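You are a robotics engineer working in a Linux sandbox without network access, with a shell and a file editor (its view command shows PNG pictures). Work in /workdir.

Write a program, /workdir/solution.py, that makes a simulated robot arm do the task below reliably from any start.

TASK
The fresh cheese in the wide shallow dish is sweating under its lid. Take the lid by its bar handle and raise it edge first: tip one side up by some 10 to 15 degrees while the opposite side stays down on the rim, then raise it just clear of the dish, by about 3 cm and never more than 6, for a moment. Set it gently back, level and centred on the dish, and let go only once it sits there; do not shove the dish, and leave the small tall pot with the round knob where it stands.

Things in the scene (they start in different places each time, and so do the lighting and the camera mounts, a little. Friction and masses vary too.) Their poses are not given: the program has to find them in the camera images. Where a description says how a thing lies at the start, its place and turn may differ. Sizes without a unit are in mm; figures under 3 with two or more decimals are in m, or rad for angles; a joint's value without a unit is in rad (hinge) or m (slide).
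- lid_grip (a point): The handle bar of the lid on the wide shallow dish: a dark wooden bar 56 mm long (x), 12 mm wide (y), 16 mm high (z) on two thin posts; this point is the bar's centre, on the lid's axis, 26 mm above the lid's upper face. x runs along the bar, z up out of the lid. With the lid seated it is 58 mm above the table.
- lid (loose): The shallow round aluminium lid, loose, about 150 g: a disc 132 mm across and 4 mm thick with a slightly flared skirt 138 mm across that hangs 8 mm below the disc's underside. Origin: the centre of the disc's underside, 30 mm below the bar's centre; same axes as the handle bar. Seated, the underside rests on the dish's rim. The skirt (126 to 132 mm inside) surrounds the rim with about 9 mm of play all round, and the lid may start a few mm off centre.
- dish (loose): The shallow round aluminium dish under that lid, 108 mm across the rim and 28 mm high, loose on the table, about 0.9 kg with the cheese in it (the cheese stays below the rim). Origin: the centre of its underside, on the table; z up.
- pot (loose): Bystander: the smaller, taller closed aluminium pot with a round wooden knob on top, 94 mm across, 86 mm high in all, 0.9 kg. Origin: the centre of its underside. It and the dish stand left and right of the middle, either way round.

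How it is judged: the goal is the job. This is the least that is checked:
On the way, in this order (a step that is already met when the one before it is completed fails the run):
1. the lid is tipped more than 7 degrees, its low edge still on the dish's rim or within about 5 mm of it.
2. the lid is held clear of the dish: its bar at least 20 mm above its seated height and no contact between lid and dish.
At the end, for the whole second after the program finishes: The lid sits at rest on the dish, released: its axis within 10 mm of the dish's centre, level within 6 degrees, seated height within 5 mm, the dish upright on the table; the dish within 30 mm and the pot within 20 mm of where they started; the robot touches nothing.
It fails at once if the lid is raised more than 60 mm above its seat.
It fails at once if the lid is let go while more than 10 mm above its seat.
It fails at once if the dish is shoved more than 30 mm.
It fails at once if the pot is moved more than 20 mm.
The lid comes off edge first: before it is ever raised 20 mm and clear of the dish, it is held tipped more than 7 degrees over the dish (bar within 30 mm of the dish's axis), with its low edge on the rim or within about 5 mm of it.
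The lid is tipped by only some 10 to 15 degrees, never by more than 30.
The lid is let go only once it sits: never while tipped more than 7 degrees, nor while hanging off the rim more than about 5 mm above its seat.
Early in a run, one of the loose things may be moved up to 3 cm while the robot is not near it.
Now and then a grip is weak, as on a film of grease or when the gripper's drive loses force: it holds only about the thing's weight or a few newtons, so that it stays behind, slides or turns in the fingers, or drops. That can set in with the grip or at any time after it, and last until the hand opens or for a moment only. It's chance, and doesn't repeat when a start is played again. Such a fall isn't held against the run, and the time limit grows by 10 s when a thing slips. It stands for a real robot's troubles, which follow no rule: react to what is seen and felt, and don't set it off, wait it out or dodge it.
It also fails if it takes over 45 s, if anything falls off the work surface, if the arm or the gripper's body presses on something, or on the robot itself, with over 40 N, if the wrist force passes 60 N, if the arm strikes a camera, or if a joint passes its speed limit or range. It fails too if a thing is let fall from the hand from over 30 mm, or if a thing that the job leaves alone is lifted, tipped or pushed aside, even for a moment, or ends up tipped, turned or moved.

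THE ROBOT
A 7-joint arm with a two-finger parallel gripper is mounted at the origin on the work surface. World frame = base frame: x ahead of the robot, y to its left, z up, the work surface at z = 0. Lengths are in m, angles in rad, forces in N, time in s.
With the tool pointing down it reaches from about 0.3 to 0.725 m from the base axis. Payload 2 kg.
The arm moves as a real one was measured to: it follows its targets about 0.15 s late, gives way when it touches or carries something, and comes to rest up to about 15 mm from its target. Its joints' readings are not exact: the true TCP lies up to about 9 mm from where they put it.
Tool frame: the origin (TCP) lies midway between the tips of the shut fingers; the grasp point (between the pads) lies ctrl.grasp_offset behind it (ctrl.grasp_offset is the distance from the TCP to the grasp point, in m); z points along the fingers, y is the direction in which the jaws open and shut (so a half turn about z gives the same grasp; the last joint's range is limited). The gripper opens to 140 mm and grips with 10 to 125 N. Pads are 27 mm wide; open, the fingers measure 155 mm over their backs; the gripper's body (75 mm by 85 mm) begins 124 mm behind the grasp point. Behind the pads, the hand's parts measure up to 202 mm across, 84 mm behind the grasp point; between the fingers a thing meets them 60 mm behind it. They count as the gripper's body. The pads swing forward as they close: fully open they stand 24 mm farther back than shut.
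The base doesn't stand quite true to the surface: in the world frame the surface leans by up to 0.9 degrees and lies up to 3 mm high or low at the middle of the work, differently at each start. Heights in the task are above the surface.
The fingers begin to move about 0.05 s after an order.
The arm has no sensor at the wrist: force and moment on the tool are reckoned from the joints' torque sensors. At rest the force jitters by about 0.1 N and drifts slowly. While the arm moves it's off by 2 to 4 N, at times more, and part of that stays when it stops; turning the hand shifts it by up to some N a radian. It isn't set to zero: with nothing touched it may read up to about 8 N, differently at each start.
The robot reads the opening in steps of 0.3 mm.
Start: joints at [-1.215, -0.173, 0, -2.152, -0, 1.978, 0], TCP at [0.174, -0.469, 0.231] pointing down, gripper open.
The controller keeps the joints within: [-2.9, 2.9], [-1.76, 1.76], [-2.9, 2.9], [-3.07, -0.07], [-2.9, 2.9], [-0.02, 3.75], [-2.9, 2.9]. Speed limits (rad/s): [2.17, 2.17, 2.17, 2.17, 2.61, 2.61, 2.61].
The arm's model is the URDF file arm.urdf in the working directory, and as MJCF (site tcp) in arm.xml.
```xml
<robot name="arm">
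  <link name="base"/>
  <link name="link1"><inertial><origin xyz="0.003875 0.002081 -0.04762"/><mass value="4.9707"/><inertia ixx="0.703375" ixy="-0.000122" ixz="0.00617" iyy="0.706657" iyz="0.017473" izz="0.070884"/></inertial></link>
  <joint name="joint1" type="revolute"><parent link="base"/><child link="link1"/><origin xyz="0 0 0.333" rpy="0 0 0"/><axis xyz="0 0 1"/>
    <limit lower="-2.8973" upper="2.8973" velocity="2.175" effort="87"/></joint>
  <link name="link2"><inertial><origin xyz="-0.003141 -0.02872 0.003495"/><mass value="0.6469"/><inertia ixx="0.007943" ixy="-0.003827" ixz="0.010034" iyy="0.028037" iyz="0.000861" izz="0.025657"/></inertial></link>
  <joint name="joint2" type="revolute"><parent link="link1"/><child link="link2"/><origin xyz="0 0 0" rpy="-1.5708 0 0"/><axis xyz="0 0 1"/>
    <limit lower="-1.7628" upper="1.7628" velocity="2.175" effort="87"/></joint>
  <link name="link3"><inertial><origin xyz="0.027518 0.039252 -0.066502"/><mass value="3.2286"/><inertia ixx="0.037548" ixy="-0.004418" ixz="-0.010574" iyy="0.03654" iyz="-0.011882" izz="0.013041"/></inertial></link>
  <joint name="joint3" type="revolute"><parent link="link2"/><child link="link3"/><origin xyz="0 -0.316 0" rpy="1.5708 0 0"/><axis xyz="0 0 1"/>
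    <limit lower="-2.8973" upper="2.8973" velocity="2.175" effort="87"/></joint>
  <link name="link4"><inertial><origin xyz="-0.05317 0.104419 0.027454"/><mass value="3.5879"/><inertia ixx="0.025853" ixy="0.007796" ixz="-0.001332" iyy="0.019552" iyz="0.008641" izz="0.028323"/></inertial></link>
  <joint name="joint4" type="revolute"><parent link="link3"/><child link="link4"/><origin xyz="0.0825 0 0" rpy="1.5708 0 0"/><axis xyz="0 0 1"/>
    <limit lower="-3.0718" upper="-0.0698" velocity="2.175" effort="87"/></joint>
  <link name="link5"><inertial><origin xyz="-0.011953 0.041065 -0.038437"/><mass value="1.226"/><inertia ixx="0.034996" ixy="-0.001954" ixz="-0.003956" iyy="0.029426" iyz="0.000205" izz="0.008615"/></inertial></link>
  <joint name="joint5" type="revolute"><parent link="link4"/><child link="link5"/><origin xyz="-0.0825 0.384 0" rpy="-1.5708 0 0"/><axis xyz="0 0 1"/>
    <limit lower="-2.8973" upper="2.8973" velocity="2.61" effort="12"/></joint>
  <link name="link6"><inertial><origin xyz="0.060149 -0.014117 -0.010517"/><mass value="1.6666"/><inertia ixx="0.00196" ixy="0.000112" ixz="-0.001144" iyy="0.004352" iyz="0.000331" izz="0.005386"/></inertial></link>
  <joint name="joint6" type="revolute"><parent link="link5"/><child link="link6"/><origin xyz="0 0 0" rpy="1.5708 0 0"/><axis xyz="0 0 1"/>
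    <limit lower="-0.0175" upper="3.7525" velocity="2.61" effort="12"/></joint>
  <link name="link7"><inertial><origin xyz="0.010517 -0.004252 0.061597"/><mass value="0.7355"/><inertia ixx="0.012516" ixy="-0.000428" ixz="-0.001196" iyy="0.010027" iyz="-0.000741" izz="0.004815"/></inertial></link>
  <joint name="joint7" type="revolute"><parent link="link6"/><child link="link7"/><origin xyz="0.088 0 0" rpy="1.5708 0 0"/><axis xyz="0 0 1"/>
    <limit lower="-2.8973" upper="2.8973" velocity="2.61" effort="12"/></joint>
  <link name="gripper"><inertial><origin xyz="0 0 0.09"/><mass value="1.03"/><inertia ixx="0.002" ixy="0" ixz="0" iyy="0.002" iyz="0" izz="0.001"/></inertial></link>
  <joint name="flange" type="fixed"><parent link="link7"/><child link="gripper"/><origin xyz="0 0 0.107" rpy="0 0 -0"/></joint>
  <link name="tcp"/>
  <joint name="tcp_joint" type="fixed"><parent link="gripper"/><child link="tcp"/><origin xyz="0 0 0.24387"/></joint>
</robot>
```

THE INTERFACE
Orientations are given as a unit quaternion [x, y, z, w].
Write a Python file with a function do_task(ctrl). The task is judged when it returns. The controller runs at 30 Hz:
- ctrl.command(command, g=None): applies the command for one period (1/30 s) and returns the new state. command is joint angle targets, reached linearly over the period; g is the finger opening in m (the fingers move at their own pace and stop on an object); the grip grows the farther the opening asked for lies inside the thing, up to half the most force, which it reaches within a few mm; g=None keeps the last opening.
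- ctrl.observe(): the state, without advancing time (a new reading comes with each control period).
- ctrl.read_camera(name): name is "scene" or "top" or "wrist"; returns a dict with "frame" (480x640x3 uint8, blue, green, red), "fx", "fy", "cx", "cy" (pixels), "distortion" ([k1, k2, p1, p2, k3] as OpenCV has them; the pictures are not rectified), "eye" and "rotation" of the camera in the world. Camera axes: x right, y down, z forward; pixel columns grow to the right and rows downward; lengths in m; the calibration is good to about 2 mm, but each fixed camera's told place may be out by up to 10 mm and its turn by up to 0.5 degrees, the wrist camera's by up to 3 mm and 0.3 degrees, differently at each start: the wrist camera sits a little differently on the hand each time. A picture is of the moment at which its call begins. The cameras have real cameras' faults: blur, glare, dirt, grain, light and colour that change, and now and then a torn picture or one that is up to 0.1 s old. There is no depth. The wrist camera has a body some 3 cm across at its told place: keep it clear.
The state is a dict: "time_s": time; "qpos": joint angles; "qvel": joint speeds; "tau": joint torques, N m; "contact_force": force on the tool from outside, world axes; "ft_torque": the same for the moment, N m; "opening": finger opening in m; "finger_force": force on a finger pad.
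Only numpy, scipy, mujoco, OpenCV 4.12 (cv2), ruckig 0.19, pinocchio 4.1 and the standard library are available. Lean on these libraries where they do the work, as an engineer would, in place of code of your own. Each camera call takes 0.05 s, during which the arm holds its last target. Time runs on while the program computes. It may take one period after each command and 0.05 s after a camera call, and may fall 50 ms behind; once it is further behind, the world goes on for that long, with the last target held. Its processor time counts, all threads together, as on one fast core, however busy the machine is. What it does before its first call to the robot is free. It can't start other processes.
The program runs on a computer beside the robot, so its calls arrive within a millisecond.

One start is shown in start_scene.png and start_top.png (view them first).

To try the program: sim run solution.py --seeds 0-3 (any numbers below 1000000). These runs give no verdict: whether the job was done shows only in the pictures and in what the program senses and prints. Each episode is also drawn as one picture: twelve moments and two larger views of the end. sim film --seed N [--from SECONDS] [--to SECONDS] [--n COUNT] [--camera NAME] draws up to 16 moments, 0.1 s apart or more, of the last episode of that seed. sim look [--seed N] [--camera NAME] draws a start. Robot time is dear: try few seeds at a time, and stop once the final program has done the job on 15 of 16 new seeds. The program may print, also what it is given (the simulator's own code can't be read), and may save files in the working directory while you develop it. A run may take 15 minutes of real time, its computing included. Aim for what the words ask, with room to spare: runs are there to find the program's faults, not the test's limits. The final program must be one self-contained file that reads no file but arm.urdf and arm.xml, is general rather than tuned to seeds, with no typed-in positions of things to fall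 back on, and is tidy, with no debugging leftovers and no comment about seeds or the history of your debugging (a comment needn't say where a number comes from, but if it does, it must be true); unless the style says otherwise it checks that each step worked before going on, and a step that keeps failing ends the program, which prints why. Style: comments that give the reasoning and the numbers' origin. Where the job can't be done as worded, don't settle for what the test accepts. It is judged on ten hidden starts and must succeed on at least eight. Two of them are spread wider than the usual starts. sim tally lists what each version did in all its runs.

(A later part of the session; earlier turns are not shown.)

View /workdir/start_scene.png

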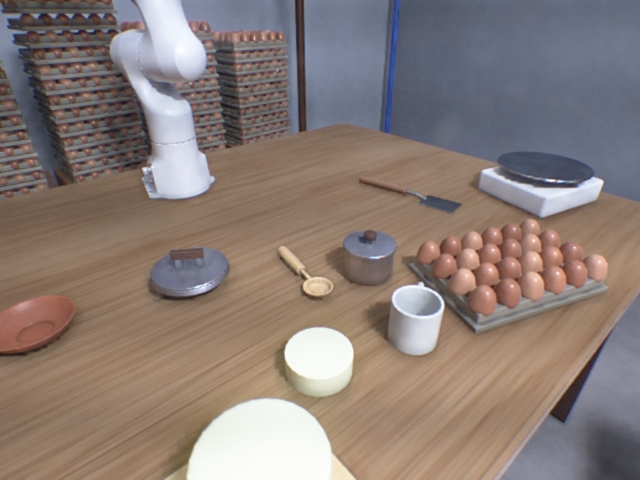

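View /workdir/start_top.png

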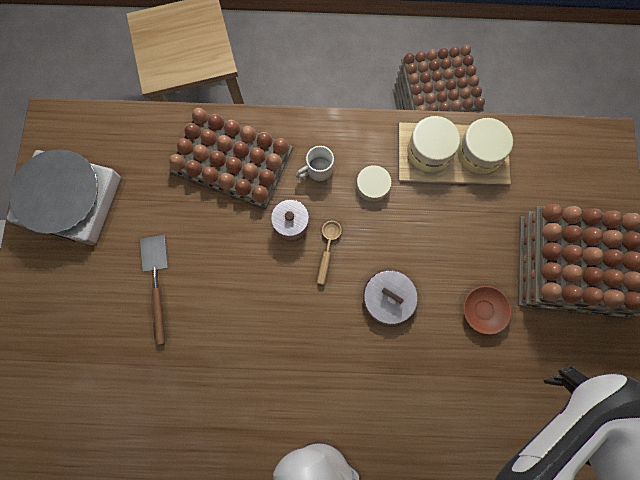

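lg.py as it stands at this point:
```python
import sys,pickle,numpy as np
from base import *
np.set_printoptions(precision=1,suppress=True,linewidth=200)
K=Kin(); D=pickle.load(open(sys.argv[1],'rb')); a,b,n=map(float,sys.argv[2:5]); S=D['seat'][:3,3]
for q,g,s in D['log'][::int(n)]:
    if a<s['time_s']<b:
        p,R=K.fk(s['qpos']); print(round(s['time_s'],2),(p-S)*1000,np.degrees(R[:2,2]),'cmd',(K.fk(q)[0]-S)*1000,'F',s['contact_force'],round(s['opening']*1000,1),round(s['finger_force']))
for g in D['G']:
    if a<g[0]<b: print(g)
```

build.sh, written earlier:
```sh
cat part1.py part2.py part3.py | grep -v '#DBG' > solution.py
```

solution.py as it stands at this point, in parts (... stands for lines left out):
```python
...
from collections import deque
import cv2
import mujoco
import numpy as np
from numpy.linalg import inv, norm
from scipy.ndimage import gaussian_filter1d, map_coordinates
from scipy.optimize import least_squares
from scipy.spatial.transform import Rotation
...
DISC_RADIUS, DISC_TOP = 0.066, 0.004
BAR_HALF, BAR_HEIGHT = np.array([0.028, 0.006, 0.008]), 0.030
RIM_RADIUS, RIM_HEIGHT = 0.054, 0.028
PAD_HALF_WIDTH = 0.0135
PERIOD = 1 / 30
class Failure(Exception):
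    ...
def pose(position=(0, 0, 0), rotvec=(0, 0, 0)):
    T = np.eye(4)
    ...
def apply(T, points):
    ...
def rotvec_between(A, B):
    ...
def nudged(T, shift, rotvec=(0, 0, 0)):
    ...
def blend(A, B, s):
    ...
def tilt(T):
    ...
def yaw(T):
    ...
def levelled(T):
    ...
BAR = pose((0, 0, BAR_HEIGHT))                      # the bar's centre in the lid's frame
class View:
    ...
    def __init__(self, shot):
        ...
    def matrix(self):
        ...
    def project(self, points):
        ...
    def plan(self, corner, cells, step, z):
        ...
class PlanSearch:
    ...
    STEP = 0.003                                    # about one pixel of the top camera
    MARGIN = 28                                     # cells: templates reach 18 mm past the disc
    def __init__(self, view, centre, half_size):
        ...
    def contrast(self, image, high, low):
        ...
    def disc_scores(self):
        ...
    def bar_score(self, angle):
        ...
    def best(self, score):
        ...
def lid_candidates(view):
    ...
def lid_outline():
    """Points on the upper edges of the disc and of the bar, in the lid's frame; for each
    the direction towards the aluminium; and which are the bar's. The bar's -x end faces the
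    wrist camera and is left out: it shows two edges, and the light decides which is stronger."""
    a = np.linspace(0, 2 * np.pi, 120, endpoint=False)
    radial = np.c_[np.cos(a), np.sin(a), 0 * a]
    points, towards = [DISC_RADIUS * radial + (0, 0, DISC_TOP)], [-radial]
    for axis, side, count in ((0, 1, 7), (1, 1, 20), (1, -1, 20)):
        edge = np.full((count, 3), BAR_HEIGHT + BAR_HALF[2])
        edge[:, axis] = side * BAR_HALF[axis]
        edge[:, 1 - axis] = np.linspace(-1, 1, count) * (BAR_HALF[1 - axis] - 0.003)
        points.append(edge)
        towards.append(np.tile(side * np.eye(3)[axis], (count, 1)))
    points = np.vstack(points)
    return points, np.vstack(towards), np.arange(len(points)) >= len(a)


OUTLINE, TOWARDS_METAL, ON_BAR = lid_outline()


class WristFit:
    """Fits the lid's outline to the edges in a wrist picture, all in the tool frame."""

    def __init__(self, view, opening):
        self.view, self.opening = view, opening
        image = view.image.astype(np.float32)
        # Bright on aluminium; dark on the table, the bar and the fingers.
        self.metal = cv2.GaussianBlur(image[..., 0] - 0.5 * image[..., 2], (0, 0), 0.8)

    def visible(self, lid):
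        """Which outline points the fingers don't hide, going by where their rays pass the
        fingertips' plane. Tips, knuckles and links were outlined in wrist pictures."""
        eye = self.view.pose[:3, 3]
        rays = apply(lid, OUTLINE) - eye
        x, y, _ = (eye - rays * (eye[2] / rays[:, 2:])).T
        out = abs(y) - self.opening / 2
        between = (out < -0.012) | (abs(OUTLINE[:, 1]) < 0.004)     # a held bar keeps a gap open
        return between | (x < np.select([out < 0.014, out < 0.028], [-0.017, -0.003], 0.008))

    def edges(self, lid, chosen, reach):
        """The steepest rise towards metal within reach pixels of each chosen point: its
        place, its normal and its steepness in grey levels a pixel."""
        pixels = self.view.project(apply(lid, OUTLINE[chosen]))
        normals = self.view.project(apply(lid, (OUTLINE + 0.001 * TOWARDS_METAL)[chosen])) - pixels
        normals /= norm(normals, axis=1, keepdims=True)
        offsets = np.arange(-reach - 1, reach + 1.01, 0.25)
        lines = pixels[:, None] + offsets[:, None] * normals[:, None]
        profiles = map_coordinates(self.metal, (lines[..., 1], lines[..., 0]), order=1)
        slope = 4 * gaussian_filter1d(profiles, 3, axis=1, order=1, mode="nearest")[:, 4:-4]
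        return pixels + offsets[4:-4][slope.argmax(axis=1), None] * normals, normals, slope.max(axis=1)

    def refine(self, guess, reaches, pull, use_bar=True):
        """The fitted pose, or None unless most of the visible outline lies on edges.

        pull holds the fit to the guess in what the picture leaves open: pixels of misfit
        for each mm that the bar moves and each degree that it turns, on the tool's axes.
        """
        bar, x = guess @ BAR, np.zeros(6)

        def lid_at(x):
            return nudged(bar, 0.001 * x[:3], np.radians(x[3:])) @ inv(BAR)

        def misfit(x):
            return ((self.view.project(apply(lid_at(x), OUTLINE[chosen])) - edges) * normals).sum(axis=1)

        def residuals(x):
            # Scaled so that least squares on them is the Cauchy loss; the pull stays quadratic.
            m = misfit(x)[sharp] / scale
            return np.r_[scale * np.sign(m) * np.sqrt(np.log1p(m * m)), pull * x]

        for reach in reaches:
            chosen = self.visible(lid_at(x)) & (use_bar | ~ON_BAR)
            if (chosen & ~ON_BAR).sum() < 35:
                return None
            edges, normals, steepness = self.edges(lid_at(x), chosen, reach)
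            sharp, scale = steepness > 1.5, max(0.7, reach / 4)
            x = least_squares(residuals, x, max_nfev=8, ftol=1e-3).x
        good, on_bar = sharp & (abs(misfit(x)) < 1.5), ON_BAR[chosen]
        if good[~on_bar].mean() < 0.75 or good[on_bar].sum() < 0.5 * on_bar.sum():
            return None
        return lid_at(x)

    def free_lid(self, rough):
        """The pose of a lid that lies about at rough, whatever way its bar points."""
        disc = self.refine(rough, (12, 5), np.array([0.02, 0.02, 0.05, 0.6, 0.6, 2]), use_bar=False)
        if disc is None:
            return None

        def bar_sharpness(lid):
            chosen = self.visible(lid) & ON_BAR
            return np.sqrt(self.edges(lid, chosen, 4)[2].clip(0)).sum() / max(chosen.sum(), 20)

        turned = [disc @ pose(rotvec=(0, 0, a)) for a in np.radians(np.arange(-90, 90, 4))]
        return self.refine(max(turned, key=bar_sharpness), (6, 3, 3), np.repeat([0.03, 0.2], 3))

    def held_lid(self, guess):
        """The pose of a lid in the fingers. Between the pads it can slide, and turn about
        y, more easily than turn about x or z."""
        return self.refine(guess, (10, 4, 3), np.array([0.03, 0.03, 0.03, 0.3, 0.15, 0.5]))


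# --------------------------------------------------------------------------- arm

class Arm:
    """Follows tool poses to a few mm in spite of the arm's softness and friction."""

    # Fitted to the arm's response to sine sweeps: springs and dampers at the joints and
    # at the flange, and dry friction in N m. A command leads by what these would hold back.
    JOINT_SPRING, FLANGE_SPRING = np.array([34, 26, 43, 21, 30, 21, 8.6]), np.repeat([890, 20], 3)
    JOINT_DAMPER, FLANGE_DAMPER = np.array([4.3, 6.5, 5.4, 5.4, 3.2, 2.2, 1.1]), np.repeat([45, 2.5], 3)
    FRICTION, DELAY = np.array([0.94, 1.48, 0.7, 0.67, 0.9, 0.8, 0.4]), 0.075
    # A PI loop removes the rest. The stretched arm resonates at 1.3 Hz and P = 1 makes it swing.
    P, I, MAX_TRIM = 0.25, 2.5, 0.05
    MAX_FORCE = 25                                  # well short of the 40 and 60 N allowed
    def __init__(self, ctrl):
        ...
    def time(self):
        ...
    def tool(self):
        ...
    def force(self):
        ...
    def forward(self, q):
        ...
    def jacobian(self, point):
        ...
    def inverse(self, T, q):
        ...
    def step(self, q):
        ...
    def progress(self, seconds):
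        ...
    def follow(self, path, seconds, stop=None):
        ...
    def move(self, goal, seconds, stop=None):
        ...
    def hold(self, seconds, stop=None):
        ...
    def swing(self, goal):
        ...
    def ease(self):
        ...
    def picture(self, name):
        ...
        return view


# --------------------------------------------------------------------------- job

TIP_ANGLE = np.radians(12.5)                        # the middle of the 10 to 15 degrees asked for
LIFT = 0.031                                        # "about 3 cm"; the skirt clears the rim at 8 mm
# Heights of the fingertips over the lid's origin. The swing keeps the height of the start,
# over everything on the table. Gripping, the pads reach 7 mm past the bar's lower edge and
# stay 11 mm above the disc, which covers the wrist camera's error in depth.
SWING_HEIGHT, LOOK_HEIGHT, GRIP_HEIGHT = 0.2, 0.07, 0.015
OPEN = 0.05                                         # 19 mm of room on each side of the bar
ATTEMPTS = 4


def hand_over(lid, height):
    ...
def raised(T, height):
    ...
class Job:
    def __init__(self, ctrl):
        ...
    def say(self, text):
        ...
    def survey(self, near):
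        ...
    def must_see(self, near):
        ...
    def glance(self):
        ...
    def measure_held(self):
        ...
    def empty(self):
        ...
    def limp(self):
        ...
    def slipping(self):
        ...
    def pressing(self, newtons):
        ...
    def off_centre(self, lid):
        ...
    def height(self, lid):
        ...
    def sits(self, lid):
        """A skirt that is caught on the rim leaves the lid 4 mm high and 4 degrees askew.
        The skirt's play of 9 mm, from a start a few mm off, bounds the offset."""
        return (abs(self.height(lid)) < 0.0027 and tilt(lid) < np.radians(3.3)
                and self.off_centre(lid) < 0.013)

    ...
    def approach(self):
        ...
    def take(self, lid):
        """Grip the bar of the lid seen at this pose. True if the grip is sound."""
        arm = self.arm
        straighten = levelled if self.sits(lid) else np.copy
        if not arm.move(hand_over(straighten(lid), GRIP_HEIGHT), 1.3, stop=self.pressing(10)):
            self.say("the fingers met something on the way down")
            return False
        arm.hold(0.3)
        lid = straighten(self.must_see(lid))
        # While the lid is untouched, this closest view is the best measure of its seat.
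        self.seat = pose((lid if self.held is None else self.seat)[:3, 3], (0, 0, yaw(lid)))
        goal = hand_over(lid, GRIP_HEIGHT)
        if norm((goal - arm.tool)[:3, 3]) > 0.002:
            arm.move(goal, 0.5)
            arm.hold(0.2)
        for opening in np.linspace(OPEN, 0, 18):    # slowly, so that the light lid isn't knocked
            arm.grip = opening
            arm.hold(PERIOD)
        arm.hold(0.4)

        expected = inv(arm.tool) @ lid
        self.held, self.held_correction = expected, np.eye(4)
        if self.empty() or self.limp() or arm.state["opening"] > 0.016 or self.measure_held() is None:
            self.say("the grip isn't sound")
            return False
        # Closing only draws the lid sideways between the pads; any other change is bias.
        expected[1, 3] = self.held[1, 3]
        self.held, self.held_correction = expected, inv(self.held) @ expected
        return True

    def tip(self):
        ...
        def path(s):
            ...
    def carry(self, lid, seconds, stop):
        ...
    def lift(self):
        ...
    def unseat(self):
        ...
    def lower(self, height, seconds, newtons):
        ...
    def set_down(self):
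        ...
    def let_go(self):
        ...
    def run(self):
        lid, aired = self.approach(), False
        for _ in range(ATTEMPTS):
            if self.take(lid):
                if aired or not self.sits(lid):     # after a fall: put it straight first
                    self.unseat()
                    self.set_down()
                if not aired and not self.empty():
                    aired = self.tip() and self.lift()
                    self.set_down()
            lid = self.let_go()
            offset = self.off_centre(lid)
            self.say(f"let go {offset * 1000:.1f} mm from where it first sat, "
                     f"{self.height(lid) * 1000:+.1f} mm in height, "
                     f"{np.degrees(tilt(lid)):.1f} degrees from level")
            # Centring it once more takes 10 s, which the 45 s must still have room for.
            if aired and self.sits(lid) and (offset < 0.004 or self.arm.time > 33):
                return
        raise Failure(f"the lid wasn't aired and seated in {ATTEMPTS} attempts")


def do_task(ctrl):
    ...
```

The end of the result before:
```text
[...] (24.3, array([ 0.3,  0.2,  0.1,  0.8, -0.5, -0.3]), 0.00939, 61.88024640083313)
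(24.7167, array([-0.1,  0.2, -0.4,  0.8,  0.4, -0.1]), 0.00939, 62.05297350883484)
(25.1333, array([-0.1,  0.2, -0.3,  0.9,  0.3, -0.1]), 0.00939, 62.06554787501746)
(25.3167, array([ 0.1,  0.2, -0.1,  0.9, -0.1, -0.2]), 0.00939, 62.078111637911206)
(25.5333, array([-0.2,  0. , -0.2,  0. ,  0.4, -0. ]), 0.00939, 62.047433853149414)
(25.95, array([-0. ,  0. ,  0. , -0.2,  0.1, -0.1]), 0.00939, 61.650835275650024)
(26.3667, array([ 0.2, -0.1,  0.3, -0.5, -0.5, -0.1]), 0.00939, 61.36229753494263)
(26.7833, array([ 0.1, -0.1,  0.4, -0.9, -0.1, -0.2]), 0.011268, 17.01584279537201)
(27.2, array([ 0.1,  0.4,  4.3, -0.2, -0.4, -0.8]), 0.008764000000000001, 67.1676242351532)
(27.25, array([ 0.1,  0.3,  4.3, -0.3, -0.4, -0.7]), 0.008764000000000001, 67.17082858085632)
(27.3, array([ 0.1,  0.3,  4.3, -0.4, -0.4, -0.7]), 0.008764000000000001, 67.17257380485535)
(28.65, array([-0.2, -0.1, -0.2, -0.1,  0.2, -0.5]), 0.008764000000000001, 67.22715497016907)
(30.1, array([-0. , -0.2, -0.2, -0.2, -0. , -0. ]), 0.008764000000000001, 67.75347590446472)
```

```bash
cd /workdir; python - <<'E'
def sub(f,a,b):
    s=open(f).read(); assert s.count(a)==1,a
    open(f,'w').write(s.replace(a,b))
sub('part2.py',"The stretched arm resonates at 1.3 Hz and P = 1 makes it swing.","Its gains are low, as the stretched arm resonates near 1.3 Hz.")
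sub('part3.py','''A skirt that is caught on the rim leaves the lid 4 mm high and 4 degrees askew.
        The skirt's play''','''A skirt caught on the rim tilts the lid by 4 degrees or more (8 mm over 108).
        The skirt's play''')
sub('part3.py','''The swing keeps the height of the start,
# over everything on the table. Gripping, the pads reach 7 mm past the bar's lower edge and
# stay 11 mm above the disc, which covers the wrist camera's error in depth.''','''The swing across the table stays as high
# as the start. Gripping, the pads reach 7 mm past the bar's lower edge and stay 11 mm above
# the disc, which covers the wrist camera's error in depth.''')
sub('part3.py','''        lid = straighten(self.must_see(lid))
''','''        closer = self.survey(lid)
        lid = straighten(lid if closer is None else closer)
''')
sub('part3.py','''self.say(f"let go {offset''','''self.say(f"the lid lies {offset''')
sub('part1.py',"sharp, scale = steepness > 1.5, max(0.7, reach / 4)","sharp = steepness > 1.5                 # the lid's edges measure 5 to 20\n            scale = max(0.7, reach / 4)")
E
sh build.sh; cat solution.py; sim run solution.py --seeds 200-207
```

```text
"""Air the cheese: raise the dish's lid edge first, hold it clear, set it back.

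The top camera finds the lid roughly. The wrist camera then measures its pose relative
to the hand, so the errors of the joint readings cancel, and keeps watching it while it
is held. The bar is gripped across its flat sides and tipped about its own length, so
that the pads' shape, not their friction, carries the tipping moment.

Lengths are in m, angles in rad, forces in N. Poses are 4x4 matrices.
"""
from collections import deque

import cv2
import mujoco
import numpy as np
from numpy.linalg import inv, norm
from scipy.ndimage import gaussian_filter1d, map_coordinates
from scipy.optimize import least_squares
from scipy.spatial.transform import Rotation

# Sizes from the task. The lid's origin is the centre of the disc's underside.
DISC_RADIUS, DISC_TOP = 0.066, 0.004
BAR_HALF, BAR_HEIGHT = np.array([0.028, 0.006, 0.008]), 0.030
RIM_RADIUS, RIM_HEIGHT = 0.054, 0.028
PAD_HALF_WIDTH = 0.0135
PERIOD = 1 / 30


class Failure(Exception):
    """A step that keeps failing; it ends the program."""


# ------------------------------------------------------------------------- poses

def pose(position=(0, 0, 0), rotvec=(0, 0, 0)):
    T = np.eye(4)
    T[:3, :3] = Rotation.from_rotvec(rotvec).as_matrix()
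    T[:3, 3] = position
    return T


def apply(T, points):
    return points @ T[:3, :3].T + T[:3, 3]


def rotvec_between(A, B):
    """The turn from A to B, in the axes of the frame that both are given in."""
    return Rotation.from_matrix(B[:3, :3] @ A[:3, :3].T).as_rotvec()


def nudged(T, shift, rotvec=(0, 0, 0)):
    """T shifted, and turned about its own origin, in the axes of its parent frame."""
    out = pose(T[:3, 3] + shift, rotvec)
    out[:3, :3] = out[:3, :3] @ T[:3, :3]
    return out


def blend(A, B, s):
    return nudged(A, s * (B[:3, 3] - A[:3, 3]), s * rotvec_between(A, B))


def tilt(T):
    return np.arccos(np.clip(T[2, 2], -1, 1))


def yaw(T):
    return np.arctan2(T[1, 0], T[0, 0])


def levelled(T):
    return pose(T[:3, 3], (0, 0, yaw(T)))


BAR = pose((0, 0, BAR_HEIGHT))                      # the bar's centre in the lid's frame


# ------------------------------------------------------------------------ vision

class View:
    """An undistorted picture with its camera's pose."""

    def __init__(self, shot):
        self.K = np.array([[shot["fx"], 0, shot["cx"]], [0, shot["fy"], shot["cy"]], [0, 0, 1.0]])
        self.image = cv2.undistort(shot["frame"], self.K, np.array(shot["distortion"], float))
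        self.pose = pose(shot["eye"], Rotation.from_quat(shot["rotation"]).as_rotvec())

    def matrix(self):
        return self.K @ inv(self.pose)[:3]

    def project(self, points):
        h = apply(self.matrix(), points)
        return h[..., :2] / h[..., 2:]

    def plan(self, corner, cells, step, z):
        """The picture laid on the level plane at z: columns along x, rows along y."""
        grid = np.array([[step, 0, corner[0]], [0, step, corner[1]], [0, 0, z], [0, 0, 1]])
        return cv2.warpPerspective(cv2.GaussianBlur(self.image, (0, 0), 0.7), self.matrix() @ grid,
                                   tuple(cells), flags=cv2.INTER_LINEAR | cv2.WARP_INVERSE_MAP)


class PlanSearch:
    """Template searches for the lid in a rectangle of the table.

    They work on log brightness: its differences are ratios, which lighting hardly changes.
    """
    STEP = 0.003                                    # about one pixel of the top camera
    MARGIN = 28                                     # cells: templates reach 18 mm past the disc

    def __init__(self, view, centre, half_size):
        half = np.asarray(half_size) + self.MARGIN * self.STEP
        self.corner, cells = np.asarray(centre) - half, (2 * half / self.STEP).astype(int)
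        self.disc, self.bar = (
            np.log(view.plan(self.corner, cells, self.STEP, RIM_HEIGHT + z).astype(np.float32) + 12)
            for z in (DISC_TOP, BAR_HEIGHT + BAR_HALF[2] / 2))
        span = np.arange(-self.MARGIN, self.MARGIN + 1) * self.STEP
        self.x, self.y = np.meshgrid(span, span)

    def contrast(self, image, high, low):
        m = self.MARGIN
        kernel = (high / high.sum() - low / low.sum()).astype(np.float32)
        return cv2.filter2D(image, -1, kernel)[m:-m, m:-m]

    def disc_scores(self):
        """How much bluer a disc is than the wood round it, for each of six sectors."""
        r = np.hypot(self.x, self.y)
        sector = np.floor(np.arctan2(self.y, self.x) / (np.pi / 3)) % 6
        inside, outside = (r > 0.050) & (r < 0.064), (r > 0.069) & (r < 0.084)
        blueness = self.disc[..., 0] - self.disc[..., 2]
        return np.array([self.contrast(blueness, inside & (sector == k), outside & (sector == k))
                         for k in range(6)])

    def bar_score(self, angle):
        """How much darker a bar is than its flanks. The worst of its four half sides
        counts, so that a round knob gets nothing."""
        u = self.x * np.cos(angle) + self.y * np.sin(angle)
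        v = self.y * np.cos(angle) - self.x * np.sin(angle)
        halves = [(end * u > 0.010) & (end * u < 0.027) for end in (-1, 1)]
        blue = np.ascontiguousarray(self.bar[..., 0])
        return np.min([self.contrast(blue, half & (side * v > 0.011) & (side * v < 0.030),
                                     half & (abs(v) < 0.005))
                       for half in halves for side in (-1, 1)], axis=0)

    def best(self, score):
        """The best cell, and the origin of a lid that is seated there."""
        cell = np.unravel_index(score.argmax(), score.shape)
        return cell, np.r_[self.corner + self.STEP * (np.array(cell[::-1]) + self.MARGIN), RIM_HEIGHT]


def lid_candidates(view):
    """Rough poses of up to three grey discs with a dark bar in the arm's reach, best first."""
    search = PlanSearch(view, centre=(0.5, 0.0), half_size=(0.27, 0.45))
    angles = np.radians(np.arange(0, 180, 10))
    bars = np.array([search.bar_score(a) for a in angles])
    disc = np.sort(search.disc_scores(), axis=0)[1]     # one sector may border on another thing
    score = disc.clip(0) * bars.max(axis=0).clip(0)
    found = []
    while len(found) < 3 and score.max() > 0.01:
        (row, col), position = search.best(score)
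        if 0.25 < np.hypot(*position[:2]) < 0.78:       # the reach, and 5 cm for error and moves
            found.append(pose(position, (0, 0, angles[bars[:, row, col].argmax()])))
        cv2.circle(score, (int(col), int(row)), round(DISC_RADIUS / search.STEP), 0, -1)
    return found


def lid_outline():
    """Points on the upper edges of the disc and of the bar, in the lid's frame; for each
    the direction towards the aluminium; and which are the bar's. The bar's -x end faces the
    wrist camera and is left out: it shows two edges, and the light decides which is stronger."""
    a = np.linspace(0, 2 * np.pi, 120, endpoint=False)
    radial = np.c_[np.cos(a), np.sin(a), 0 * a]
    points, towards = [DISC_RADIUS * radial + (0, 0, DISC_TOP)], [-radial]
    for axis, side, count in ((0, 1, 7), (1, 1, 20), (1, -1, 20)):
        edge = np.full((count, 3), BAR_HEIGHT + BAR_HALF[2])
        edge[:, axis] = side * BAR_HALF[axis]
        edge[:, 1 - axis] = np.linspace(-1, 1, count) * (BAR_HALF[1 - axis] - 0.003)
        points.append(edge)
        towards.append(np.tile(side * np.eye(3)[axis], (count, 1)))
    points = np.vstack(points)
    return points, np.vstack(towards), np.arange(len(points)) >= len(a)


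OUTLINE, TOWARDS_METAL, ON_BAR = lid_outline()


class WristFit:
    """Fits the lid's outline to the edges in a wrist picture, all in the tool frame."""

    def __init__(self, view, opening):
        self.view, self.opening = view, opening
        image = view.image.astype(np.float32)
        # Bright on aluminium; dark on the table, the bar and the fingers.
        self.metal = cv2.GaussianBlur(image[..., 0] - 0.5 * image[..., 2], (0, 0), 0.8)

    def visible(self, lid):
        """Which outline points the fingers don't hide, going by where their rays pass the
        fingertips' plane. Tips, knuckles and links were outlined in wrist pictures."""
        eye = self.view.pose[:3, 3]
        rays = apply(lid, OUTLINE) - eye
        x, y, _ = (eye - rays * (eye[2] / rays[:, 2:])).T
        out = abs(y) - self.opening / 2
        between = (out < -0.012) | (abs(OUTLINE[:, 1]) < 0.004)     # a held bar keeps a gap open
        return between | (x < np.select([out < 0.014, out < 0.028], [-0.017, -0.003], 0.008))

    def edges(self, lid, chosen, reach):
        """The steepest rise towards metal within reach pixels of each chosen point: its
        place, its normal and its steepness in grey levels a pixel."""
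        pixels = self.view.project(apply(lid, OUTLINE[chosen]))
        normals = self.view.project(apply(lid, (OUTLINE + 0.001 * TOWARDS_METAL)[chosen])) - pixels
        normals /= norm(normals, axis=1, keepdims=True)
        offsets = np.arange(-reach - 1, reach + 1.01, 0.25)
        lines = pixels[:, None] + offsets[:, None] * normals[:, None]
        profiles = map_coordinates(self.metal, (lines[..., 1], lines[..., 0]), order=1)
        slope = 4 * gaussian_filter1d(profiles, 3, axis=1, order=1, mode="nearest")[:, 4:-4]
        return pixels + offsets[4:-4][slope.argmax(axis=1), None] * normals, normals, slope.max(axis=1)

    def refine(self, guess, reaches, pull, use_bar=True):
        """The fitted pose, or None unless most of the visible outline lies on edges.

        pull holds the fit to the guess in what the picture leaves open: pixels of misfit
        for each mm that the bar moves and each degree that it turns, on the tool's axes.
        """
        bar, x = guess @ BAR, np.zeros(6)

        def lid_at(x):
            return nudged(bar, 0.001 * x[:3], np.radians(x[3:])) @ inv(BAR)

        def misfit(x):
            return ((self.view.project(apply(lid_at(x), OUTLINE[chosen])) - edges) * normals).sum(axis=1)

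        def residuals(x):
            # Scaled so that least squares on them is the Cauchy loss; the pull stays quadratic.
            m = misfit(x)[sharp] / scale
            return np.r_[scale * np.sign(m) * np.sqrt(np.log1p(m * m)), pull * x]

        for reach in reaches:
            chosen = self.visible(lid_at(x)) & (use_bar | ~ON_BAR)
            if (chosen & ~ON_BAR).sum() < 35:
                return None
            edges, normals, steepness = self.edges(lid_at(x), chosen, reach)
            sharp = steepness > 1.5                 # the lid's edges measure 5 to 20
            scale = max(0.7, reach / 4)
            x = least_squares(residuals, x, max_nfev=8, ftol=1e-3).x
        good, on_bar = sharp & (abs(misfit(x)) < 1.5), ON_BAR[chosen]
        if good[~on_bar].mean() < 0.75 or good[on_bar].sum() < 0.5 * on_bar.sum():
            return None
        return lid_at(x)

    def free_lid(self, rough):
        """The pose of a lid that lies about at rough, whatever way its bar points."""
        disc = self.refine(rough, (12, 5), np.array([0.02, 0.02, 0.05, 0.6, 0.6, 2]), use_bar=False)
        if disc is None:
            return None

        def bar_sharpness(lid):
            chosen = self.visible(lid) & ON_BAR
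            return np.sqrt(self.edges(lid, chosen, 4)[2].clip(0)).sum() / max(chosen.sum(), 20)

        turned = [disc @ pose(rotvec=(0, 0, a)) for a in np.radians(np.arange(-90, 90, 4))]
        return self.refine(max(turned, key=bar_sharpness), (6, 3, 3), np.repeat([0.03, 0.2], 3))

    def held_lid(self, guess):
        """The pose of a lid in the fingers. Between the pads it can slide, and turn about
        y, more easily than turn about x or z."""
        return self.refine(guess, (10, 4, 3), np.array([0.03, 0.03, 0.03, 0.3, 0.15, 0.5]))


# --------------------------------------------------------------------------- arm

class Arm:
    """Follows tool poses to a few mm in spite of the arm's softness and friction."""

    # Fitted to the arm's response to sine sweeps: springs and dampers at the joints and
    # at the flange, and dry friction in N m. A command leads by what these would hold back.
    JOINT_SPRING, FLANGE_SPRING = np.array([34, 26, 43, 21, 30, 21, 8.6]), np.repeat([890, 20], 3)
    JOINT_DAMPER, FLANGE_DAMPER = np.array([4.3, 6.5, 5.4, 5.4, 3.2, 2.2, 1.1]), np.repeat([45, 2.5], 3)
    FRICTION, DELAY = np.array([0.94, 1.48, 0.7, 0.67, 0.9, 0.8, 0.4]), 0.075
    # A PI loop removes the rest. Its gains are low, as the stretched arm resonates near 1.3 Hz.
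    P, I, MAX_TRIM = 0.25, 2.5, 0.05
    MAX_FORCE = 25                                  # well short of the 40 and 60 N allowed

    def __init__(self, ctrl):
        self.ctrl = ctrl
        self.model = mujoco.MjModel.from_xml_path("arm.xml")
        self.data = mujoco.MjData(self.model)
        self.state = ctrl.observe()
        self.q = np.array(self.state["qpos"])
        self.target = self.forward(self.q)
        self.trim = np.zeros(7)
        self.past = deque([(self.time, self.q)], maxlen=8)
        self.forces = deque([self.state["contact_force"]], maxlen=4)
        self.resting_force = self.force
        self.grip = None

    @property
    def time(self):
        return self.state["time_s"]

    @property
    def tool(self):
        return self.forward(self.state["qpos"])

    @property
    def force(self):
        return np.mean(self.forces, axis=0)

    def forward(self, q):
        self.data.qpos[:] = q
        mujoco.mj_kinematics(self.model, self.data)
        T, site = np.eye(4), self.data.site("tcp")
        T[:3, :3], T[:3, 3] = site.xmat.reshape(3, 3), site.xpos
        return T

    def jacobian(self, point):
        """Of a point on the hand, at the joint angles last given to forward()."""
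        J = np.zeros((6, 7))
        mujoco.mj_comPos(self.model, self.data)
        mujoco.mj_jac(self.model, self.data, J[:3], J[3:], point, self.model.body("gripper").id)
        return J

    def inverse(self, T, q):
        """Damped least squares; the spare freedom keeps joint 3 near zero."""
        low, high = self.model.jnt_range.T + [[0.1], [-0.1]]
        for _ in range(80):
            now = self.forward(q)
            error = np.r_[T[:3, 3] - now[:3, 3], rotvec_between(now, T)]
            if abs(error).max() < 1e-6:
                break
            J = self.jacobian(now[:3, 3].copy())
            J_inv = J.T @ inv(J @ J.T + 1e-5 * np.eye(6))
            dq = J_inv @ error - (np.eye(7) - J_inv @ J)[:, 2] * min(0.3, abs(error).max()) * q[2]
            q = np.clip(q + dq * min(1, 0.3 / abs(dq).max()), low, high)
        if abs(error).max() > 0.002:
            raise Failure("the lid is out of the arm's reach")
        return q

    def step(self, q):
        """One control period towards the reference q."""
        times, references = zip(*self.past)
        due = [np.interp(self.time - self.DELAY, times, joint) for joint in np.transpose(references)]
        error = due - self.state["qpos"]
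< truncated lines 340-448 >
...).free_lid(inv(tool) @ rough)
            if lid is not None:
                return tool @ lid @ self.free_correction
            self.arm.hold(0.1)
        return None

    def must_see(self, near):
        lid = self.survey(near)
        if lid is None:
            raise Failure("the wrist camera can't make out the lid")
        return lid

    def glance(self):
        """The lid's pose in the tool frame from one picture, or None. If it isn't where it
        was in the hand, it may have stayed on its seat or fallen back there."""
        view = self.arm.picture("wrist")
        view.pose = self.mount
        fit = WristFit(view, self.arm.state["opening"])
        for guess in (self.held, inv(self.arm.tool) @ self.seat):
            lid = fit.held_lid(guess @ inv(self.held_correction))
            if lid is not None:
                return lid @ self.held_correction
        return None

    def measure_held(self):
        """Update the lid's pose in the hand; returns its pose in the world, or None."""
        for _ in range(4):
            seen = self.glance()
            if seen is not None:
                self.held = seen
                return self.arm.tool @ seen
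        return None

    def empty(self):
        return self.arm.state["opening"] < 0.005    # gripping the bar it reads about 10 mm

    def limp(self):
        return self.arm.state["finger_force"] < 8   # a sound grip reads about 60 N

    def slipping(self):
        """Asked every period while the lid is on its way up or held up."""
        if self.empty() or self.limp():
            return True
        if self.arm.time < self.next_check:
            return False
        self.next_check = self.arm.time + 0.4
        for _ in range(2):                          # it takes two pictures to believe it
            seen = self.glance()
            # A steady lid reads the same to about 0.5 mm and 1.5 degrees.
            if (seen is not None and norm(((seen - self.held) @ BAR)[:3, 3]) < 0.003
                    and norm(rotvec_between(self.held, seen)) < np.radians(4)):
                return False
        return seen is not None

    def pressing(self, newtons):
        """A test for an upward force of more than newtons over the present reading."""
        before = self.arm.force[2]
        return lambda: self.arm.force[2] - before > newtons

    def off_centre(self, lid):
        return norm((lid - self.seat)[:2, 3])

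    def height(self, lid):
        return lid[2, 3] - self.seat[2, 3]

    def sits(self, lid):
        """A skirt caught on the rim tilts the lid by 4 degrees or more (8 mm over 108).
        The skirt's play of 9 mm, from a start a few mm off, bounds the offset."""
        return (abs(self.height(lid)) < 0.0027 and tilt(lid) < np.radians(3.3)
                and self.off_centre(lid) < 0.013)

    # ----- steps

    def approach(self):
        """Find the lid, bring the hand over it and note its seat."""
        arm = self.arm
        for _ in range(3):
            candidates = lid_candidates(arm.picture("top"))
            if candidates:
                break
        for rough in candidates:
            # Of the two equal grasps take the one with the last joint nearer its middle.
            bearing = np.arctan2(rough[1, 3], rough[0, 3])
            turn = bearing + (yaw(rough) - bearing + np.pi / 2) % np.pi - np.pi / 2
            rough = pose(rough[:3, 3], (0, 0, turn))
            arm.swing(hand_over(rough, SWING_HEIGHT))
            arm.hold(0.3)
            lid = self.survey(rough)
            if lid is not None:
                arm.move(hand_over(levelled(lid), LOOK_HEIGHT), 1.3)
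                arm.hold(0.3)
                lid = self.must_see(lid)
                self.seat = levelled(lid)
                self.free_correction = inv(lid) @ self.seat
                self.say(f"lid found at {np.round(self.seat[:3, 3], 3)}")
                return self.seat
        raise Failure("no lid with a bar handle was found")

    def take(self, lid):
        """Grip the bar of the lid seen at this pose. True if the grip is sound."""
        arm = self.arm
        straighten = levelled if self.sits(lid) else np.copy
        if not arm.move(hand_over(straighten(lid), GRIP_HEIGHT), 1.3, stop=self.pressing(10)):
            self.say("the fingers met something on the way down")
            return False
        arm.hold(0.3)
        closer = self.survey(lid)
        lid = straighten(lid if closer is None else closer)
        # While the lid is untouched, this closest view is the best measure of its seat.
        self.seat = pose((lid if self.held is None else self.seat)[:3, 3], (0, 0, yaw(lid)))
        goal = hand_over(lid, GRIP_HEIGHT)
        if norm((goal - arm.tool)[:3, 3]) > 0.002:
            arm.move(goal, 0.5)
            arm.hold(0.2)
        for opening in np.linspace(OPEN, 0, 18):    # slowly, so that the light lid isn't knocked
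            arm.grip = opening
            arm.hold(PERIOD)
        arm.hold(0.4)

        expected = inv(arm.tool) @ lid
        self.held, self.held_correction = expected, np.eye(4)
        if self.empty() or self.limp() or arm.state["opening"] > 0.016 or self.measure_held() is None:
            self.say("the grip isn't sound")
            return False
        # Closing only draws the lid sideways between the pads; any other change is bias.
        expected[1, 3] = self.held[1, 3]
        self.held, self.held_correction = expected, inv(self.held) @ expected
        return True

    def tip(self):
        """Hinge the lid on the rim, about an axis along the bar. True if it is seen tipped."""
        arm, start = self.arm, self.arm.target
        # The hand leans over the low side. Lean it towards the middle of the arm's reach.
        place = self.seat[:2, 3]
        side = np.copysign(1, (self.seat[:2, 1] @ place) * (0.5 - norm(place)))
        hinge = self.seat @ pose((0, side * RIM_RADIUS, 0))

        # Closing the fingers may have drawn the lid off centre, which is undone on the way.
        centred = self.seat @ inv(self.held)

        def path(s):
            # Aimed 1 mm low, the soft arm keeps the edge on the rim with about 2 N.
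            turn = pose((0, 0, -0.001 * s), (-side * s * TIP_ANGLE, 0, 0))
            return hinge @ turn @ inv(hinge) @ blend(start, centred, s)

        if not (arm.follow(path, 2.3, self.slipping) and arm.hold(0.4, self.slipping)):
            self.say("the grip gave way while tipping")
            return False
        lid = self.measure_held()
        if lid is None:
            self.say("the tipped lid can't be seen")
            return False
        angle = np.degrees(tilt(lid))
        gap = (inv(self.seat) @ lid @ pose((0, side * RIM_RADIUS, 0)))[2, 3]
        self.say(f"tipped {angle:.1f} degrees, low edge {gap * 1000:+.1f} mm from the rim")
        return 9.5 < angle < 16 and gap < 0.003

    def carry(self, lid, seconds, stop):
        return self.arm.move(lid @ inv(self.held), seconds, stop)

    def lift(self):
        """Raise the tipped lid clear and hold it there. It comes level over its seat on the
        way, so that it would fall back onto the dish if the grip failed."""
        if not (self.carry(raised(self.seat, LIFT), 2.2, self.slipping)
                and self.arm.hold(0.8, self.slipping)):
            self.say("the grip gave way while lifting")
            return False
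        lid = self.measure_held()
        if lid is None:
            self.say("the raised lid can't be seen")
            return False
        self.say(f"held {self.height(lid) * 1000:.1f} mm above its seat")
        return self.height(lid) > 0.025

    def unseat(self):
        """Lift the lid until its skirt is 6 mm over the rim and centre it there."""
        lid = self.arm.tool @ self.held
        self.carry(raised(lid, max(0, 0.014 - self.height(lid))), 0.8, self.empty)
        self.lower(0.014, 0.8, 10)

    def lower(self, height, seconds, newtons):
        """Bring the lid level to this height over its seat, unless it presses or is lost."""
        if not self.empty():
            pressing = self.pressing(newtons)
            self.carry(raised(self.seat, height), seconds, lambda: self.empty() or pressing())

    def set_down(self):
        """Lower the lid until it sits, or until it turns out to have left the hand."""
        arm = self.arm
        for attempt in range(3):
            self.measure_held()
            lid = arm.tool @ self.held
            if self.empty():
                return
            if not self.sits(lid):
                if attempt > 0 or self.off_centre(lid) > 0.008:
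                    self.unseat()
                self.lower(0.006, 1.3, 10)
                self.measure_held()
            # The force reading wanders by up to 4 N, too much to feel the lid's 1.5 N go.
            # Creeping 3 mm past the seat makes sure of contact, with some 4 N.
            self.lower(-0.003, 1.3, 6)
            arm.hold(0.1)
            arm.ease()
            lid = self.measure_held()
            if self.empty() or (lid is not None and self.sits(lid)):
                return
            self.say("the lid doesn't sit yet")
        raise Failure("the lid can't be seen to sit on the dish, so it isn't let go")

    def let_go(self):
        """Open, back off and return the lid's pose."""
        arm = self.arm
        arm.ease()
        arm.grip = OPEN
        arm.hold(0.5)
        if arm.state["opening"] < 0.03:
            arm.hold(1.0)
            if arm.state["opening"] < 0.03:
                raise Failure("the fingers don't open")
        arm.move(hand_over(self.seat, LOOK_HEIGHT), 1.1)
        arm.hold(0.3)
        return self.must_see(self.seat)

    def run(self):
        lid, aired = self.approach(), False
        for _ in range(ATTEMPTS):
            if self.take(lid):
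                if aired or not self.sits(lid):     # after a fall: put it straight first
                    self.unseat()
                    self.set_down()
                if not aired and not self.empty():
                    aired = self.tip() and self.lift()
                    self.set_down()
            lid = self.let_go()
            offset = self.off_centre(lid)
            self.say(f"the lid lies {offset * 1000:.1f} mm from where it first sat, "
                     f"{self.height(lid) * 1000:+.1f} mm in height, "
                     f"{np.degrees(tilt(lid)):.1f} degrees from level")
            # Centring it once more takes 10 s, which the 45 s must still have room for.
            if aired and self.sits(lid) and (offset < 0.004 or self.arm.time > 33):
                return
        raise Failure(f"the lid wasn't aired and seated in {ATTEMPTS} attempts")


def do_task(ctrl):
    job = Job(ctrl)
    try:
        job.run()
        job.say("done")
    except Failure as reason:
        job.say(f"stopped: {reason}")
seed 200: ran (18.85 s, 0.28 s of it while the program computed)
  peaks (forces smoothed over 0.04 s; joint_speed as a share of its limit): {'wrist_N': 3.47, 'joint_speed': 0.46}
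  printed:
      4.2 s  lid found at [0.483 0.283 0.027]
      9.7 s  tipped 12.7 degrees, low edge -1.2 mm from the rim
     12.8 s  held 30.2 mm above its seat
     17.6 s  the lid lies 1.8 mm from where it first sat, +0.2 mm in height, 0.1 degrees from level
     17.6 s  done
seed 201: ran (18.82 s, 0.29 s of it while the program computed)
  peaks (forces smoothed over 0.04 s; joint_speed as a share of its limit): {'wrist_N': 3.63, 'joint_speed': 0.46}
  printed:
      4.2 s  lid found at [0.542 0.174 0.026]
      9.6 s  tipped 12.3 degrees, low edge -1.0 mm from the rim
     12.7 s  held 30.5 mm above its seat
     17.5 s  the lid lies 1.5 mm from where it first sat, +0.1 mm in height, 0.1 degrees from level
     17.5 s  done
seed 202: ran (20.32 s, 0.28 s of it while the program computed)
  peaks (forces smoothed over 0.04 s; joint_speed as a share of its limit): {'wrist_N': 25.71, 'joint_speed': 0.38}
  printed:
      5.0 s  lid found at [0.631 0.068 0.026]
     10.5 s  tipped 11.6 degrees, low edge -1.3 mm from the rim
     13.7 s  held 35.1 mm above its seat
     15.2 s  the lid doesn't sit yet
     18.9 s  the lid doesn't sit yet
     19.0 s  stopped: the hand pressed hard on something
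seed 203: ran (18.86 s, 0.29 s of it while the program computed)
  peaks (forces smoothed over 0.04 s; joint_speed as a share of its limit): {'wrist_N': 4.69, 'joint_speed': 0.48}
  printed:
      4.2 s  lid found at [0.68  0.131 0.026]
      9.7 s  tipped 11.3 degrees, low edge +0.7 mm from the rim
     12.8 s  held 30.1 mm above its seat
     17.6 s  the lid lies 1.8 mm from where it first sat, -0.2 mm in height, 0.2 degrees from level
     17.6 s  done
seed 204: ran (19.12 s, 0.29 s of it while the program computed)
  peaks (forces smoothed over 0.04 s; joint_speed as a share of its limit): {'wrist_N': 3.94, 'joint_speed': 0.45}
  printed:
      4.5 s  lid found at [0.55  0.169 0.029]
      9.9 s  tipped 12.2 degrees, low edge -0.9 mm from the rim
     13.0 s  held 30.5 mm above its seat
     17.8 s  the lid lies 1.7 mm from where it first sat, +0.0 mm in height, 0.1 degrees from level
     17.8 s  done
seed 205: ran (19.32 s, 0.29 s of it while the program computed)
  peaks (forces smoothed over 0.04 s; joint_speed as a share of its limit): {'wrist_N': 3.41, 'joint_speed': 0.39}
  printed:
      4.7 s  lid found at [0.644 0.166 0.03 ]
     10.1 s  tipped 12.1 degrees, low edge -1.1 mm from the rim
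     13.2 s  held 30.5 mm above its seat
     18.0 s  the lid lies 1.5 mm from where it first sat, +0.2 mm in height, 0.1 degrees from level
     18.0 s  done
seed 206: ran (18.56 s, 0.29 s of it while the program computed)
  peaks (forces smoothed over 0.04 s; joint_speed as a share of its limit): {'wrist_N': 3.89, 'joint_speed': 0.39}
  printed:
      3.9 s  lid found at [0.547 0.044 0.025]
      9.4 s  tipped 12.7 degrees, low edge -1.4 mm from the rim
     12.5 s  held 30.2 mm above its seat
     17.3 s  the lid lies 1.5 mm from where it first sat, -0.1 mm in height, 0.1 degrees from level
     17.3 s  done
seed 207: ran (19.57 s, 0.28 s of it while the program computed)
  peaks (forces smoothed over 0.04 s; joint_speed as a share of its limit): {'wrist_N': 3.58, 'joint_speed': 0.41}
  printed:
      4.9 s  lid found at [0.429 0.228 0.032]
     10.4 s  tipped 12.2 degrees, low edge -0.6 mm from the rim
     13.5 s  held 30.6 mm above its seat
     18.3 s  the lid lies 1.6 mm from where it first sat, -0.2 mm in height, 0.0 degrees from level
     18.3 s  done
seed 200 drawn, picture: /workdir/pics/film_38_200.png
seed 201 drawn, picture: /workdir/pics/film_38_201.png
seed 202 drawn, picture: /workdir/pics/film_38_202.png
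seed 203 drawn, picture: /workdir/pics/film_38_203.png
seed 204 drawn, picture: /workdir/pics/film_38_204.png
seed 205 drawn, picture: /workdir/pics/film_38_205.png
seed 206 drawn, picture: /workdir/pics/film_38_206.png
seed 207 drawn, picture: /workdir/pics/film_38_207.png
8 run
```

```bash
cd /workdir; sim film --seed 202 --from 11 --to 19 --n 12 --camera wrist; sim run dev.py --seeds 202; python lg.py d/r_0.63[01]_0.0* 9 20 8
```

```text
picture: /workdir/pics/part_1_202.png
seed 202: ran (22.82 s, 0.28 s of it while the program computed)
  peaks (forces smoothed over 0.04 s; joint_speed as a share of its limit): {'wrist_N': 21.5, 'joint_speed': 0.38}
  printed:
      5.0 s  lid found at [0.631 0.068 0.027]
     10.5 s  tipped 11.6 degrees, low edge -1.2 mm from the rim
     13.7 s  held 34.9 mm above its seat
     15.2 s  the lid doesn't sit yet
     18.4 s  the lid doesn't sit yet
     21.5 s  the lid doesn't sit yet
     21.5 s  stopped the lid can't be seen to sit on the dish, so it isn't let go
    glances 30 blind 2 first [-0.3  2.9 -0.3 -0.2  0.4  0.1] max [13.3  1.4  2.2  1.6 21.   1.6] ff [61. 61. 61. 61. 61. 61. 61. 61. 64. 65.]
seed 202 drawn, picture: /workdir/pics/film_39_202.png
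1 run
9.18 [-5.6 -1.6 23.2] [8.4 0.4] cmd [-5.4 -6.2 28.6] F [ 0.2 -3.6  4.7] 9.4 61
9.49 [-7.1 -1.6 25.3] [10.9  0.5] cmd [-6.2 -6.1 30. ] F [-1.  -4.7  2. ] 9.4 61
9.76 [-7.9 -1.5 26.1] [12.   0.6] cmd [-6.3 -5.4 30. ] F [-1.2 -3.6  2.2] 9.4 61
10.07 [-8.  -1.4 26.3] [12.2  0.6] cmd [-6.9 -2.7 26.9] F [-0.5 -4.8  3.2] 9.4 61
10.39 [-8.  -1.4 26.3] [12.2  0.6] cmd [-6.4 -2.7 27. ] F [-1.  -4.7  3.2] 9.4 61
10.76 [-7.9 -1.4 26.3] [12.2  0.6] cmd [-7.4  1.  24.7] F [-1.  -4.3  2.3] 9.4 61
11.03 [-8.5 -1.8 25.9] [11.5  0.6] cmd [-6.5  1.9 27.2] F [-2.  -3.  -1.4] 9.4 61
11.34 [-7.1 -1.1 29.6] [9.6 0.5] cmd [-5.1  0.7 33.7] F [-2.3 -5.1 -0.5] 9.4 61
11.66 [-5.4 -1.9 36.8] [6.8 0.2] cmd [-4.   1.  39.6] F [-2.1 -4.6  1.8] 9.4 61
11.97 [-3.  -1.7 42.8] [3.7 0.1] cmd [-2.6  1.2 45.7] F [-1.3 -5.  -0.3] 9.4 61
12.24 [-2.2 -1.6 46. ] [ 1.9 -0. ] cmd [-2.   1.  49.1] F [-1.4 -3.6 -0.3] 9.4 61
12.56 [-1.5 -1.6 48. ] [ 0.9 -0.1] cmd [-1.7 -1.4 50.3] F [-0.8 -4.7 -0.5] 9.4 61
12.88 [-1.6 -1.7 48.1] [ 0.9 -0.1] cmd [-0.8 -2.4 51.8] F [-0.3 -4.1 -0.4] 9.4 61
13.14 [-1.6 -1.7 48.1] [ 0.9 -0.1] cmd [-1.3 -2.3 52. ] F [-0.7 -3.9 -0.2] 9.4 61
13.46 [-1.6 -1.7 48.1] [ 0.9 -0.1] cmd [-1.8 -2.1 52.2] F [-0.8 -3.4 -0.2] 9.4 61
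13.93 [-1.6 -1.7 48.1] [ 0.9 -0.1] cmd [-1.1 -7.4 50.3] F [-0.7 -3.6 -0.1] 9.4 61
14.19 [-3.6 -2.5 46.7] [ 0.6 -2.1] cmd [  0.9 -10.9  44.6] F [-1.6 -5.4  1.4] 9.4 61
14.46 [-3.7  2.3 36.1] [ 1. -9.] cmd [  4.7 -10.9  34.9] F [-1.  -5.6  2. ] 9.4 61
14.72 [-0.6  7.7 31.3] [  1.6 -16.5] cmd [ 3.6 -7.6 24. ] F [-3.7 -4.2  6.8] 9.4 62
15.04 [ 1.1 11.2 32.6] [  2.1 -19.8] cmd [-4.  -0.4 10.8] F [-1.5  2.9 18.7] 9.4 63
15.41 [ 1.7  9.  30.5] [  2.2 -19.4] cmd [ 1.8 13.8 29.5] F [-0.1 -5.5  0.5] 9.4 62
15.68 [-0.6 11.2 28.7] [  2.  -19.3] cmd [ 2.9  9.1 29.5] F [-1.3 -3.1  3. ] 9.4 62
15.94 [ 1.1  8.5 29.3] [  2.1 -19.3] cmd [ 2.9  2.8 31.2] F [-1.4 -0.9  4.6] 9.4 62
16.21 [ 1.5  7.8 29.5] [  2.1 -19.3] cmd [ 0.1  3.  31.5] F [-2.  -0.3  5.5] 9.4 62
16.48 [ 1.3  4.9 30.3] [  2.  -19.4] cmd [-3.7  0.6 30.2] F [-0.  -0.8  5.5] 9.4 62
16.74 [-0.8  3.1 30.5] [  2.1 -19.3] cmd [-4.7 -1.5 28.9] F [-0.6 -0.8  6.9] 9.4 62
17.01 [-1.3  2.9 30.5] [  2.1 -19.4] cmd [ 0.2 -3.1 24.9] F [-1.6 -1.2  8.6] 9.4 62
17.27 [-1.4  2.8 30.3] [  2.1 -19.4] cmd [ 1.2 -4.6 20.7] F [-1.  -1.7 11.3] 9.4 63
17.54 [-1.4  2.5 29.9] [  2.1 -19.4] cmd [ 0.4 -4.7 14.4] F [-1.6 -2.3 16.6] 9.4 63
17.86 [-1.3  2.4 29.6] [  2.1 -19.4] cmd [-2.4 -5.7 10.2] F [-2.1 -1.4 19.5] 9.4 64
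18.12 [-1.3  2.  28.9] [  2.2 -19.6] cmd [ 0.2 -5.   1.8] F [-2.  -0.6 24. ] 9.4 64
18.49 [-1.7 -0.6 25.1] [  2.1 -20.1] cmd [-3.2 -0.9 26. ] F [ 0.  -3.1 23.7] 9.4 65
18.76 [-0.7  0.4 26.5] [  2.2 -20. ] cmd [-9.9 -0.2 29.2] F [-1.1 -3.8  3.4] 9.4 63
19.02 [-1.7  0.9 26.4] [  2.1 -19.9] cmd [-9.8 -1.7 32.8] F [-0.3 -3.8  2.1] 9.4 63
19.29 [-2.2  0.6 26.6] [  2.  -19.9] cmd [-0.9 -8.3 33.8] F [-0.6 -4.3  0.9] 9.4 63
19.56 [-3.1 -2.3 29.1] [  1.8 -20.8] cmd [ 1.1 -9.5 36. ] F [-0.9 -5.1 -1.5] 9.4 63
19.82 [-4.1  1.5 30.2] [  1.7 -22.9] cmd [ 1.8 -7.5 35.3] F [-1.3 -4.5  0.9] 9.4 63
(9.0417, array([ 0.2, -0. ,  0.6,  0.6,  0. ,  0.1]), 0.00939, 61.20064616203308)
(9.4583, array([-0.2,  0. ,  0.1,  0.5,  0.8, -0. ]), 0.00939, 61.166832447052)
(9.875, array([0.2, 0. , 0.7, 0.7, 0.2, 0.3]), 0.00939, 61.23624801635742)
(10.2917, array([0.3, 0.1, 0.7, 0.8, 0. , 0.3]), 0.00939, 61.239352226257324)
(10.5083, array([0.3, 0.1, 0.8, 0.7, 0.1, 0.3]), 0.00939, 61.239259243011475)
(10.6917, array([-0.2,  0.1, -0.2,  0. ,  0.1,  0.2]), 0.00939, 61.23680233955383)
(11.1083, array([-0.8, -0.1, -1. , -0.5,  1.6, -0.2]), 0.00939, 60.84505319595337)
(11.525, array([-0.1,  0. , -0.3, -0.4, -0.2, -0. ]), 0.00939, 60.85014581680298)
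(11.9417, array([-0.1, -0. , -0.5, -0.6, -0.2, -0.1]), 0.00939, 60.852627754211426)
(12.3583, array([ 0.1,  0. , -0.4, -0.5, -0.5,  0.1]), 0.00939, 60.85488438606262)
(12.775, array([-0.1, -0. , -0.5, -0.5, -0.4,  0.1]), 0.00939, 60.85457682609558)
(13.1917, array([ 0.1,  0. , -0.2, -0.4, -0.5,  0.2]), 0.00939, 60.85525631904602)
(13.6083, array([-13.3,   0.7,  -2.2,   0.5,  21. ,  -0.6]), 0.00939, 60.85649013519287)
(13.6583, array([-0.1,  0. , -0.3, -0.5, -0.2,  0.1]), 0.00939, 60.856425762176514)
(13.7417, array([-13.3,   0.7,  -2.2,   0.5,  20.9,  -0.6]), 0.00939, 60.8561110496521)
(13.7917, array([-0.1, -1.1, -0.3, -0.8,  0.1,  1.6]), 0.00939, 60.857083797454834)
(14.875, array([ 2.4,  1.4,  0.7,  1.6, -2.7, -0.8]), 0.00939, 62.831443548202515)
(15.1583, array([ 1.2, -0.7,  0.8, -0.5,  0.8, -0.5]), 0.00939, 63.54659914970398)
(15.2083, array([ 0.5, -0.2, -0. , -0.5,  0.4, -0.3]), 0.00939, 63.598222732543945)
(17.6917, array([-0.4,  0.1,  0.1, -0. ,  1.1,  0.2]), 0.00939, 63.438684940338135)
(18.375, array([ 1.2,  0. ,  0.7, -0.2,  3.8, -0.4]), 0.00939, 65.13165593147278)
(18.425, array([ 0.3, -0.1,  0.3, -0.2, -0.4, -0.4]), 0.00939, 65.16790866851807)
```

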